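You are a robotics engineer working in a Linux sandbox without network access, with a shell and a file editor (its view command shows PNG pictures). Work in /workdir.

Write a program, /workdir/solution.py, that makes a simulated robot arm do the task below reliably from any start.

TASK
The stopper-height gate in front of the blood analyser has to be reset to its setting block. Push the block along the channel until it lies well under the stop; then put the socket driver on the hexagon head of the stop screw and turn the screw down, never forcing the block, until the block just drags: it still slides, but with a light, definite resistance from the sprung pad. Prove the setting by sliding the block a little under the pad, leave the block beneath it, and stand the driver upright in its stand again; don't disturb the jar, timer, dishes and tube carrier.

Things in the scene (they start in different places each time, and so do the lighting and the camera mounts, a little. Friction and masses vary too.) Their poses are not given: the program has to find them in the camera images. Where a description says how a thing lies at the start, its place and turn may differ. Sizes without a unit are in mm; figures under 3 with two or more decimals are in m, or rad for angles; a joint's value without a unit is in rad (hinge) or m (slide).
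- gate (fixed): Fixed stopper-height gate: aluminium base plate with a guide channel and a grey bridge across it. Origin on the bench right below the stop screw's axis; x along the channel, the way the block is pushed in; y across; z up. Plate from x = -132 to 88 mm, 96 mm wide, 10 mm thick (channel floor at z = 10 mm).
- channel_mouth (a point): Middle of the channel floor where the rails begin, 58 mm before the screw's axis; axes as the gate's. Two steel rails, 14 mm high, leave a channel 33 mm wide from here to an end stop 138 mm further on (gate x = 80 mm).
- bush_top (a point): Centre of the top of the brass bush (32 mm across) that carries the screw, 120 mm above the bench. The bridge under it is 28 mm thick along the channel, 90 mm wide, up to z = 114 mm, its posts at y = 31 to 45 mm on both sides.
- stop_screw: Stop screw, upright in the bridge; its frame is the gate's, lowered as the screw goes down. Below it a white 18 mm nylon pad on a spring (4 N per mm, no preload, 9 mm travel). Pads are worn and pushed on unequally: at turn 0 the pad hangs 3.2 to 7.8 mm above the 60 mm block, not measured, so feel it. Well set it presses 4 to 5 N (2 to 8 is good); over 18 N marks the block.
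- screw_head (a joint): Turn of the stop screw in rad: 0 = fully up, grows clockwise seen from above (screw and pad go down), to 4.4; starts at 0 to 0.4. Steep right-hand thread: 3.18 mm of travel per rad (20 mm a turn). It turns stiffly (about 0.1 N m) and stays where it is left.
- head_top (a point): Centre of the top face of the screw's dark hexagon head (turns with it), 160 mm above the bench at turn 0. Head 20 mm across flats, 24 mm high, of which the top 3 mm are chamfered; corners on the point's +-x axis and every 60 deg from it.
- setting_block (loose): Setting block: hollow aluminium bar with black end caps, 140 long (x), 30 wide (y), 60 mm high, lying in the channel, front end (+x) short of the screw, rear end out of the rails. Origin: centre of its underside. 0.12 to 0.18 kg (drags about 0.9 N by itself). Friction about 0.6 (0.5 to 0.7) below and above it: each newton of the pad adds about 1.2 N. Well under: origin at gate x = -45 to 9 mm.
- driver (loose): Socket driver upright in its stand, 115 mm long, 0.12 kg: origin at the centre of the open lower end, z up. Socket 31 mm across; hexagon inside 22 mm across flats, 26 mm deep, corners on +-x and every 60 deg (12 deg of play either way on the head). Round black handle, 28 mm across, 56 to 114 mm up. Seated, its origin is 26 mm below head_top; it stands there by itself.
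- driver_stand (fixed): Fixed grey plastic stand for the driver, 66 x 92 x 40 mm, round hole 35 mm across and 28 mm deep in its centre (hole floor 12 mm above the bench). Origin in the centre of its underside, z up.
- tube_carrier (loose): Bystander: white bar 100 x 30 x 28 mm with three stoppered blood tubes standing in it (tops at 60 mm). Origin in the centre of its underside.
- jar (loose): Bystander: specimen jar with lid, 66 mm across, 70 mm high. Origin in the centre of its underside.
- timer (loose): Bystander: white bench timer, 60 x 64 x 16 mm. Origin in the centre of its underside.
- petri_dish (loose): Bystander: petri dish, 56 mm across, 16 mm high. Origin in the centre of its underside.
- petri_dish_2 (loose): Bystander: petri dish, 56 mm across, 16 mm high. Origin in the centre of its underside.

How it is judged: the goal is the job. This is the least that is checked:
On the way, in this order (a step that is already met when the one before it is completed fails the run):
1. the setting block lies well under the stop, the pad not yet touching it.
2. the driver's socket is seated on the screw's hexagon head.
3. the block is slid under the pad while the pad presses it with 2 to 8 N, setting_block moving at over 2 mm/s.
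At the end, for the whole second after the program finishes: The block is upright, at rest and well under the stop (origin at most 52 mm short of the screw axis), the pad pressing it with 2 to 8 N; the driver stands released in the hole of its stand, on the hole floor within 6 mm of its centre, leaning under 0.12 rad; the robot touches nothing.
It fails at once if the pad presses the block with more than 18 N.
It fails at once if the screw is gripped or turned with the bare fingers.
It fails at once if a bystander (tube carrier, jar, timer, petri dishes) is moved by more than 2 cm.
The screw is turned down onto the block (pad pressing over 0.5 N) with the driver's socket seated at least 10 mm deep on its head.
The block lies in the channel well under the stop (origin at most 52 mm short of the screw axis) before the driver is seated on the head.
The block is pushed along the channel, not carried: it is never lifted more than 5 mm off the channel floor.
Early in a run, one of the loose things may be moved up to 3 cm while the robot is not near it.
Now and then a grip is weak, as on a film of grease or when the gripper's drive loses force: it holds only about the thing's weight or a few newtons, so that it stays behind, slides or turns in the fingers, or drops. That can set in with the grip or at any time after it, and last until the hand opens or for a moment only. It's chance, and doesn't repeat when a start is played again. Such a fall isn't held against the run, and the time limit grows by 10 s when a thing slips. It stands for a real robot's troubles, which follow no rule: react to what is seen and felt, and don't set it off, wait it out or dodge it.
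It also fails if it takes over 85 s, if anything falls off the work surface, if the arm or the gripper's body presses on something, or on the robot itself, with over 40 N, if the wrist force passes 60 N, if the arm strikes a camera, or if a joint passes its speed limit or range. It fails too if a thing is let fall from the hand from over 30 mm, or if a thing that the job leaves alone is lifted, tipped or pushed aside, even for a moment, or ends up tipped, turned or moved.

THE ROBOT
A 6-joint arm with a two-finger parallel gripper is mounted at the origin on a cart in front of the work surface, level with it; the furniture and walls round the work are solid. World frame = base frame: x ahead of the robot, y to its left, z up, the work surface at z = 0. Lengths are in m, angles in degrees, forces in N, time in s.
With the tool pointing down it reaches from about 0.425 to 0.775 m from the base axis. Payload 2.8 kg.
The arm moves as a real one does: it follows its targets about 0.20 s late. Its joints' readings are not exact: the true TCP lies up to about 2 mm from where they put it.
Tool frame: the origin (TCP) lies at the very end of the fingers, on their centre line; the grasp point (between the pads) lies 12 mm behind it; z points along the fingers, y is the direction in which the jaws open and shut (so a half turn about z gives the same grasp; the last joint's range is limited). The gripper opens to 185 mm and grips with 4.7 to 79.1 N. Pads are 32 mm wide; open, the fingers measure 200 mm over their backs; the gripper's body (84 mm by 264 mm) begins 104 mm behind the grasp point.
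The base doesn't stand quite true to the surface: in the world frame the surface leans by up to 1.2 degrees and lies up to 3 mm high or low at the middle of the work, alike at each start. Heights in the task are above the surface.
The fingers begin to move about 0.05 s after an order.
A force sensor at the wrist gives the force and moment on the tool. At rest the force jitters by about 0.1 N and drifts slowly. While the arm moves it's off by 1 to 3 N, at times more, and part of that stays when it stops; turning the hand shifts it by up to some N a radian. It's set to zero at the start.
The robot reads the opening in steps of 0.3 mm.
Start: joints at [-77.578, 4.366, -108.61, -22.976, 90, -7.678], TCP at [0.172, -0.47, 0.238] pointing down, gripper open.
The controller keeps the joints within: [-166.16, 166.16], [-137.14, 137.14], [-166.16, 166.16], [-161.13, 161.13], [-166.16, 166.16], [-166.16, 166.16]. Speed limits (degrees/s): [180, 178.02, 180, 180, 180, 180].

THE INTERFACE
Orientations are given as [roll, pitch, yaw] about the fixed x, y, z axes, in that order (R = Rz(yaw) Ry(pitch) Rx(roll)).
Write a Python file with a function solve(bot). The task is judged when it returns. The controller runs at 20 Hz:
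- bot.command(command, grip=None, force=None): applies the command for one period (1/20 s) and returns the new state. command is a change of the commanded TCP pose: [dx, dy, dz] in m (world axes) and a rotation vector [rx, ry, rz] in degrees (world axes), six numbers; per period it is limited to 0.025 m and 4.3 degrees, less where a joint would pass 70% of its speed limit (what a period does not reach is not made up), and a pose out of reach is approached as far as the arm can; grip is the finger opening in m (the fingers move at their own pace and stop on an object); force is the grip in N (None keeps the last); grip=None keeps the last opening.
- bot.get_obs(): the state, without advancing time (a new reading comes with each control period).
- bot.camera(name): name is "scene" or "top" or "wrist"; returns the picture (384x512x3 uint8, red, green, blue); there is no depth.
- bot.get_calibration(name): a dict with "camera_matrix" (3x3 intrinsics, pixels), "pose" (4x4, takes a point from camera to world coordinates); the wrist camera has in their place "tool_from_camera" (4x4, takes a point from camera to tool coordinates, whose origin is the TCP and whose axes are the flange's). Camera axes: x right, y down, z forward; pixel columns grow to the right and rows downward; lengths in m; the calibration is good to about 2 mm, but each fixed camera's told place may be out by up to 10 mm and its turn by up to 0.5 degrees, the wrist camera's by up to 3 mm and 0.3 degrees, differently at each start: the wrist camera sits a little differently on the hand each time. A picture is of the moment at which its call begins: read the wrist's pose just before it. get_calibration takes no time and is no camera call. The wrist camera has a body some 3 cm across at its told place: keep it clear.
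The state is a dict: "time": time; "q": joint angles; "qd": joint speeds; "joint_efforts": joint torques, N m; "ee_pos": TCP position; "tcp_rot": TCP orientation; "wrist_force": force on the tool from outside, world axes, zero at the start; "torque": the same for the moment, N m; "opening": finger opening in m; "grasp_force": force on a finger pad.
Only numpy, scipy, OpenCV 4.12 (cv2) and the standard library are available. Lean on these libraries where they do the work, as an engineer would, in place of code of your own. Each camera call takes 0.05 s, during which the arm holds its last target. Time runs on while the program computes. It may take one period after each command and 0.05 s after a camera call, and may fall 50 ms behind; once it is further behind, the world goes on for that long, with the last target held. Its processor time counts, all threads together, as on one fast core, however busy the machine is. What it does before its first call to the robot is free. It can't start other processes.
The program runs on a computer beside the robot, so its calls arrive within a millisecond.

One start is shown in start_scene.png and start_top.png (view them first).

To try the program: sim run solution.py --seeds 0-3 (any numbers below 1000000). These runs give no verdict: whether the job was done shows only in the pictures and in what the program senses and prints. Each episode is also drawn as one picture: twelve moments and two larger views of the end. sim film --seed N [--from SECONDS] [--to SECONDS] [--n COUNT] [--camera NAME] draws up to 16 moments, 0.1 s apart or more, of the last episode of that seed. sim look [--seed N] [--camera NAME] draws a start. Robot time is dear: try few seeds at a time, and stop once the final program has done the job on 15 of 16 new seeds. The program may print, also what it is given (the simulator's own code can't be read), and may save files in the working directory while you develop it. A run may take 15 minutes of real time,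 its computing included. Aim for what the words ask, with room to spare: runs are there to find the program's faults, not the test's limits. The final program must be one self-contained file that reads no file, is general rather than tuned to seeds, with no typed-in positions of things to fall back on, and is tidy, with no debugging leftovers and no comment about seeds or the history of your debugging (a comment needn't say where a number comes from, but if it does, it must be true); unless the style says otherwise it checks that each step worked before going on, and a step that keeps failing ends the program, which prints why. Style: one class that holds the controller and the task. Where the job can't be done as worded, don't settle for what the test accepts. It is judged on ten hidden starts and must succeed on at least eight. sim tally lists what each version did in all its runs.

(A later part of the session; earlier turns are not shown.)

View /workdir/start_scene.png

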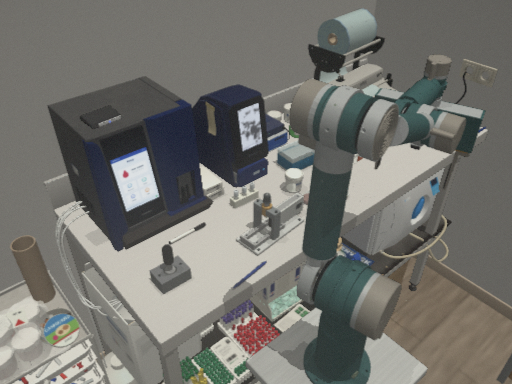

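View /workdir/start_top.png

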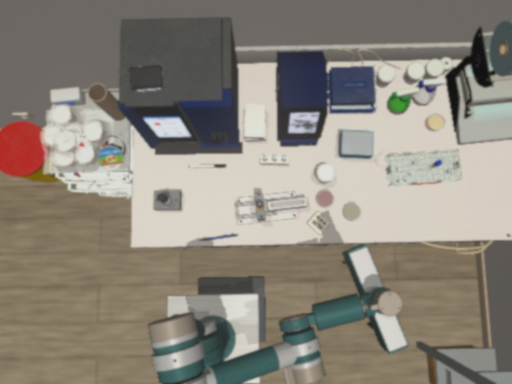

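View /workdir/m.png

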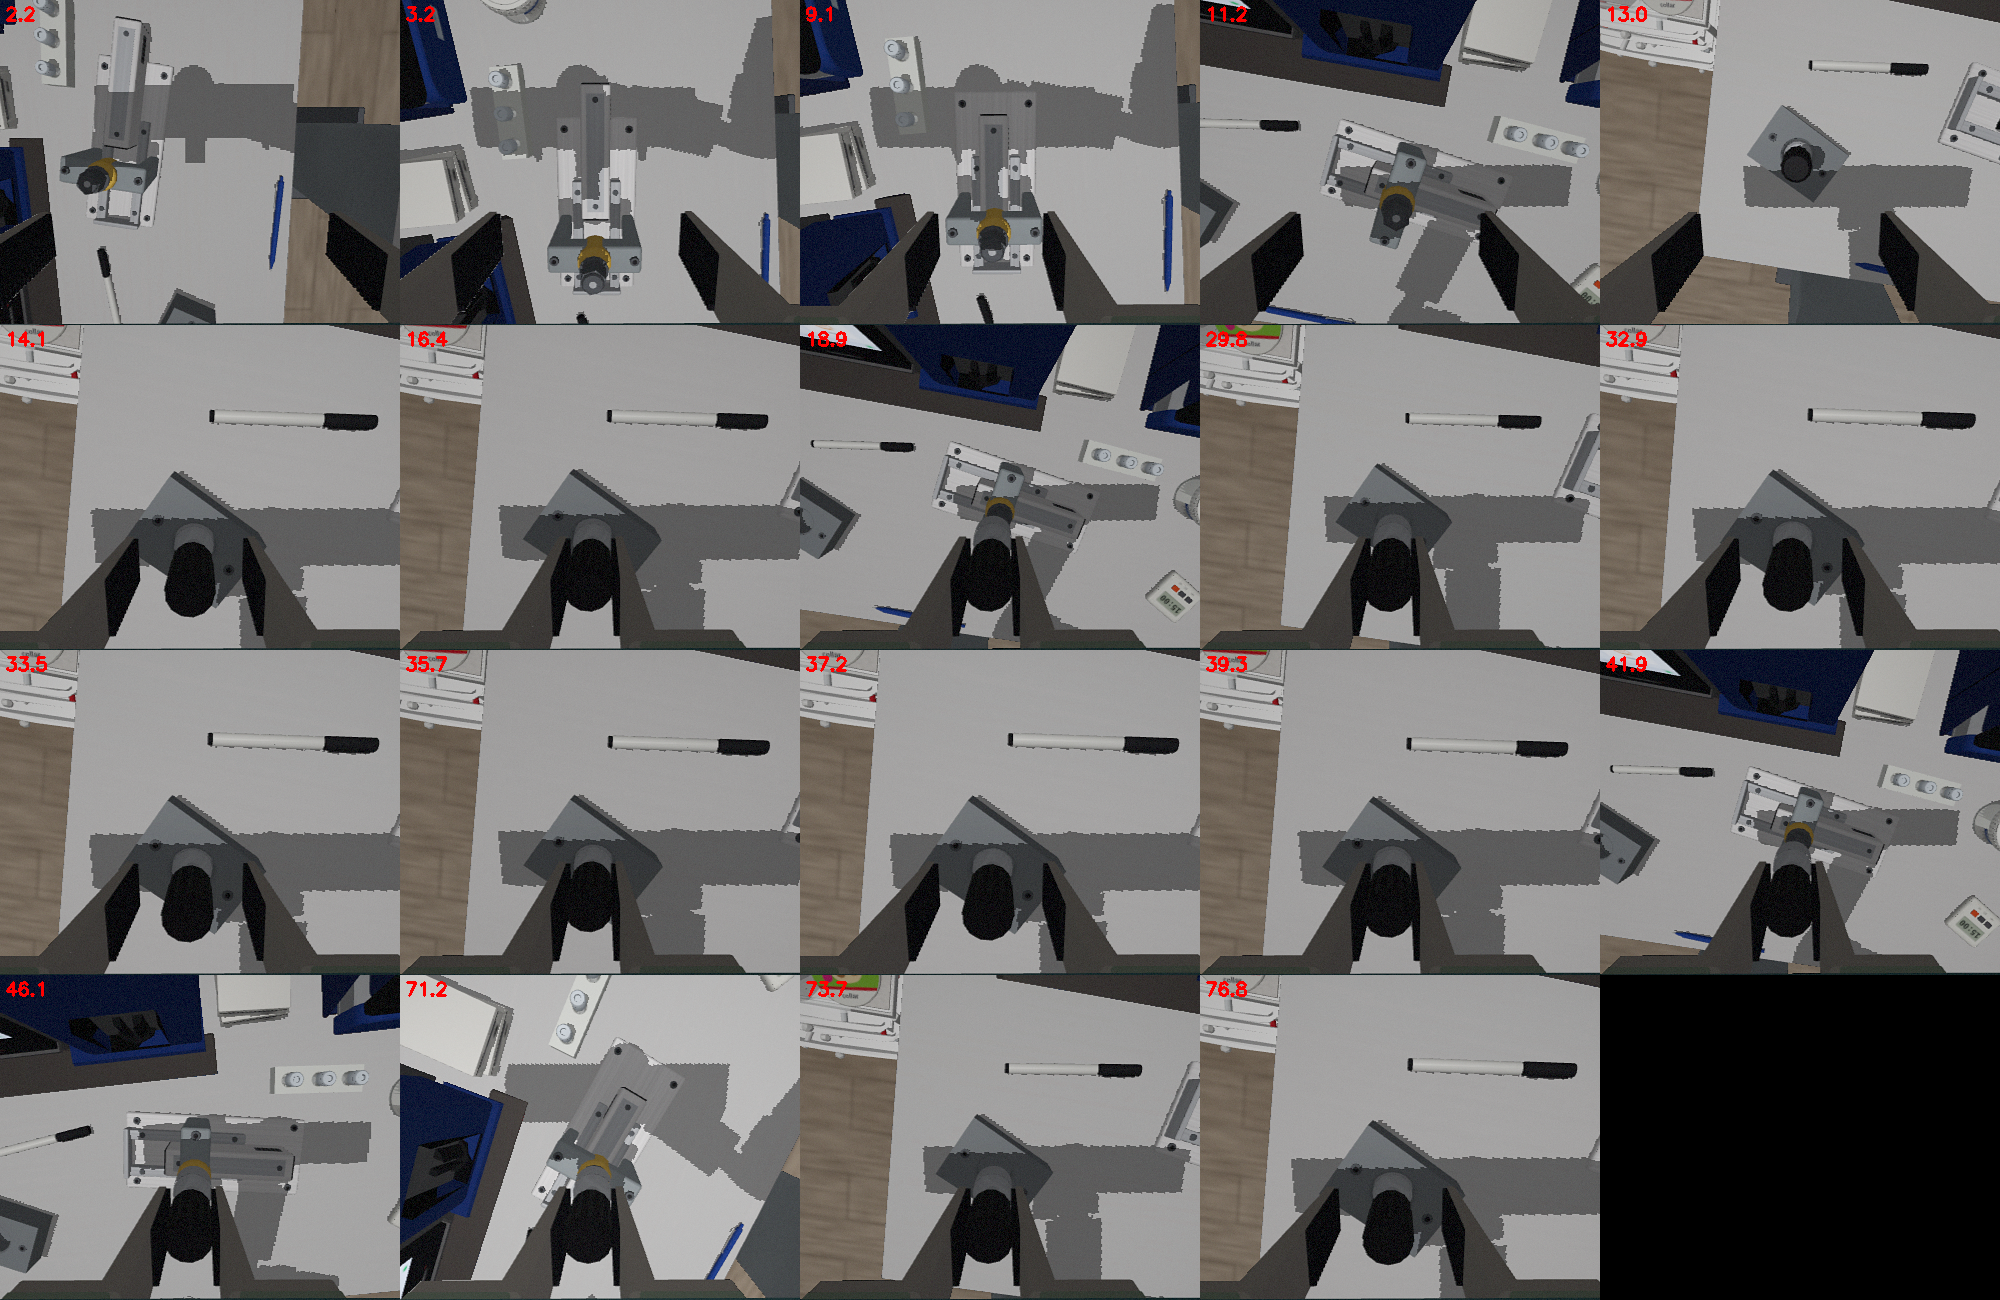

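```bash
cd /workdir; cat > a6.py <<'E'
import pickle,numpy as np,cv2
for n in ('1010','9897','7871','2862','8457'):
    L=pickle.load(open(f'd/{n}.pkl','rb'))[0];A=np.array([r for t,r in L]);T=np.array([t for t,r in L])
    t0=float([l for l in open(f'd/{n}.txt') if 'screw_turn' in l][0].split('-')[0])
    for name,m in (('sweep',(A[:,0]>t0-2.6)&(A[:,0]<t0-.1)),('later',(A[:,0]>t0+.2)&(T=='')),('twist',(T=='twist')&(A[:,-1]>40))):
        print(n,name,' '.join('%5.1f'%np.median(A[k,12]) if (k:=m&(abs(A[:,8]-y)<5)).any() else '    .' for y in range(10,-141,-10)))
D=pickle.load(open('d/p1.pkl','rb'))
f=lambda im:cv2.resize((255*(im[:,:,::-1]/255)**.6).astype(np.uint8),None,fx=4,fy=4,interpolation=cv2.INTER_CUBIC)
cv2.imwrite('m.png',np.hstack([f(D['scene'][60:270,50:290]),f(D['top'][0:210,110:350])]))
E
python3 a6.py
```

View /workdir/m.png

```text
1010 sweep  -0.4  -0.4  -1.3  -1.4  -1.1  -0.8  -1.1  -1.1  -0.8  -0.7  -1.0  -0.5     .     .     .     .
1010 later  -0.1  -0.3   0.1  -0.5  -0.3  -0.9  -0.6  -0.4  -0.7   0.2   0.1   0.1   0.4   0.2     .     .
1010 twist   2.4   6.5   9.4  10.1  13.1  11.0   9.6  10.1  10.7   9.7  11.3  12.6   8.8     .     .     .
9897 sweep   5.9   5.5   3.8   2.7   2.6   1.4   0.7   0.1  -0.5  -0.6  -1.4  -0.9     .     .     .     .
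9897 later   0.1  -0.1  -0.0  -0.7  -0.6  -1.5  -0.8  -1.1  -0.8  -0.7  -0.4   0.6   1.4   1.6     .     .
9897 twist     .     .  -1.0  -1.0   0.3   8.9   9.2   8.9   8.7   9.9  11.1  12.0  11.8  10.9     .     .
7871 sweep   8.5   8.4   5.9   5.9   4.6   3.3   1.7   1.8   1.0   0.1     .     .     .     .     .     .
7871 later   0.0   0.3   0.2   0.6  -0.7   0.1  -0.1   0.1  -0.2   0.0  -0.1     .     .     .     .     .
7871 twist   0.1   2.0   8.7  11.0  11.1  10.6   1.1  -0.2   0.4  -8.2   0.6     .     .     .     .     .
2862 sweep   4.0   4.1   4.3   2.3   1.8   0.4   1.2   0.4   0.7  -0.4  -0.3     .     .     .     .     .
2862 later   0.3   0.7   0.2  -0.6  -0.0   0.0   0.1   0.4  -0.6  -0.1  -0.1   0.3   0.6   0.7   1.3   2.1
2862 twist   0.3   0.6   9.9  10.4  10.4  10.2  10.4  -9.7  -9.4   9.1   0.8   1.2  13.4     .     .     .
8457 sweep  -3.2  -1.2  -1.1   0.6   1.1   1.1   2.1   1.8   1.1  -0.2   0.0     .     .     .     .     .
8457 later   0.1  -0.7  -0.2  -0.2   0.9   0.9  -0.2   3.2   0.9   1.0  -0.3  -3.0  -4.9  -7.2  -8.7     .
8457 twist     .   9.0  12.4  13.0  12.8  12.9  12.6  -6.7   9.0   2.2   0.1   8.7   8.5     .     .     .
```

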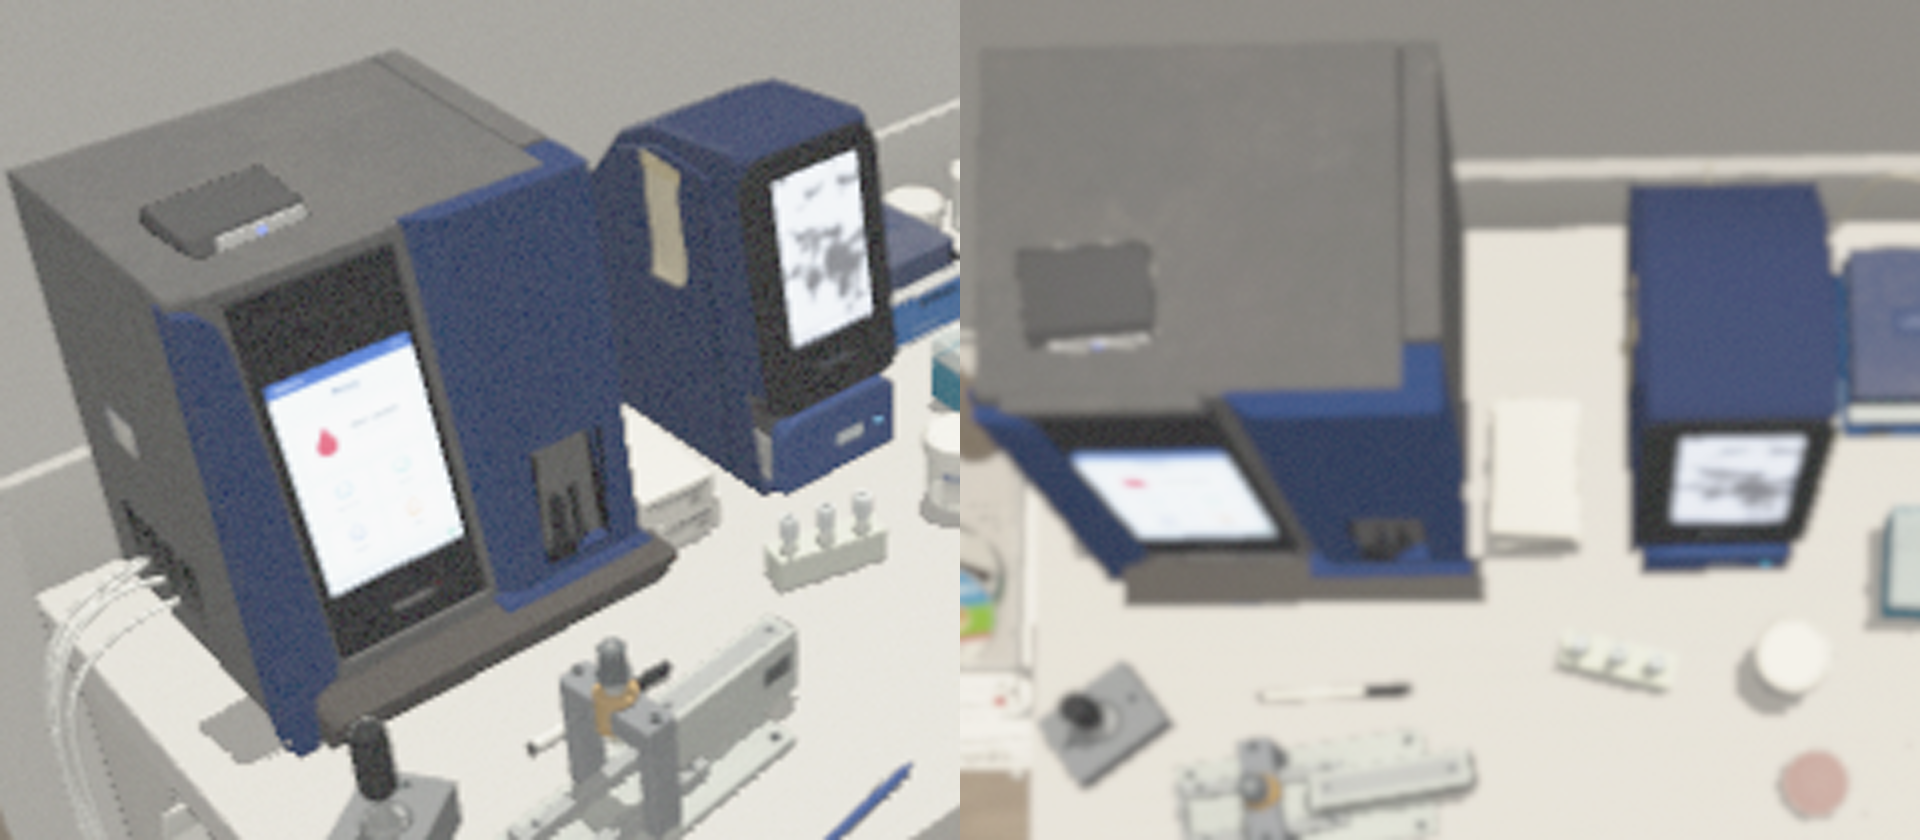

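```bash
cd /workdir; python3 - <<'E'
import pickle,numpy as np,cv2
C=pickle.load(open('d/p1.pkl','rb'))['cal'];P=[C[c]['camera_matrix']@np.linalg.inv(C[c]['pose'])[:3] for c in('scene','top')]
for n,a,b in (('blue top R',(587,163),(1447,413)),('blue top L',(412,226),(1240,418)),('blue bot R',(638,532),(1466,562)),('scr TL',(266,390),(1072,453)),('scr BL',(334,597),(1137,540)),('small scr TL',(772,181),(1680,436)),('small scr BL',(792,349),(1670,524)),('small bot',(775,492),(1645,570)),('small chin',(778,418),(1638,546)),('head',(611,645),(1256,778))):
    X=cv2.triangulatePoints(*P,np.array(a)/4+[50-.4,60-.4],(np.array(b)-[960,0])/4+[110-.4,-.4]);print(n,(X[:3]/X[3]).ravel().round(3))
E
```

```text
blue top R [ 0.699 -0.097  0.372]
blue top L [0.698 0.046 0.375]
blue bot R [ 0.668 -0.086  0.06 ]
scr TL [0.694 0.178 0.305]
scr BL [0.672 0.174 0.139]
small scr TL [ 0.699 -0.262  0.299]
small scr BL [ 0.673 -0.257  0.157]
small bot [ 0.671 -0.236  0.021]
small chin [ 0.668 -0.233  0.102]
head [0.472 0.073 0.163]
```

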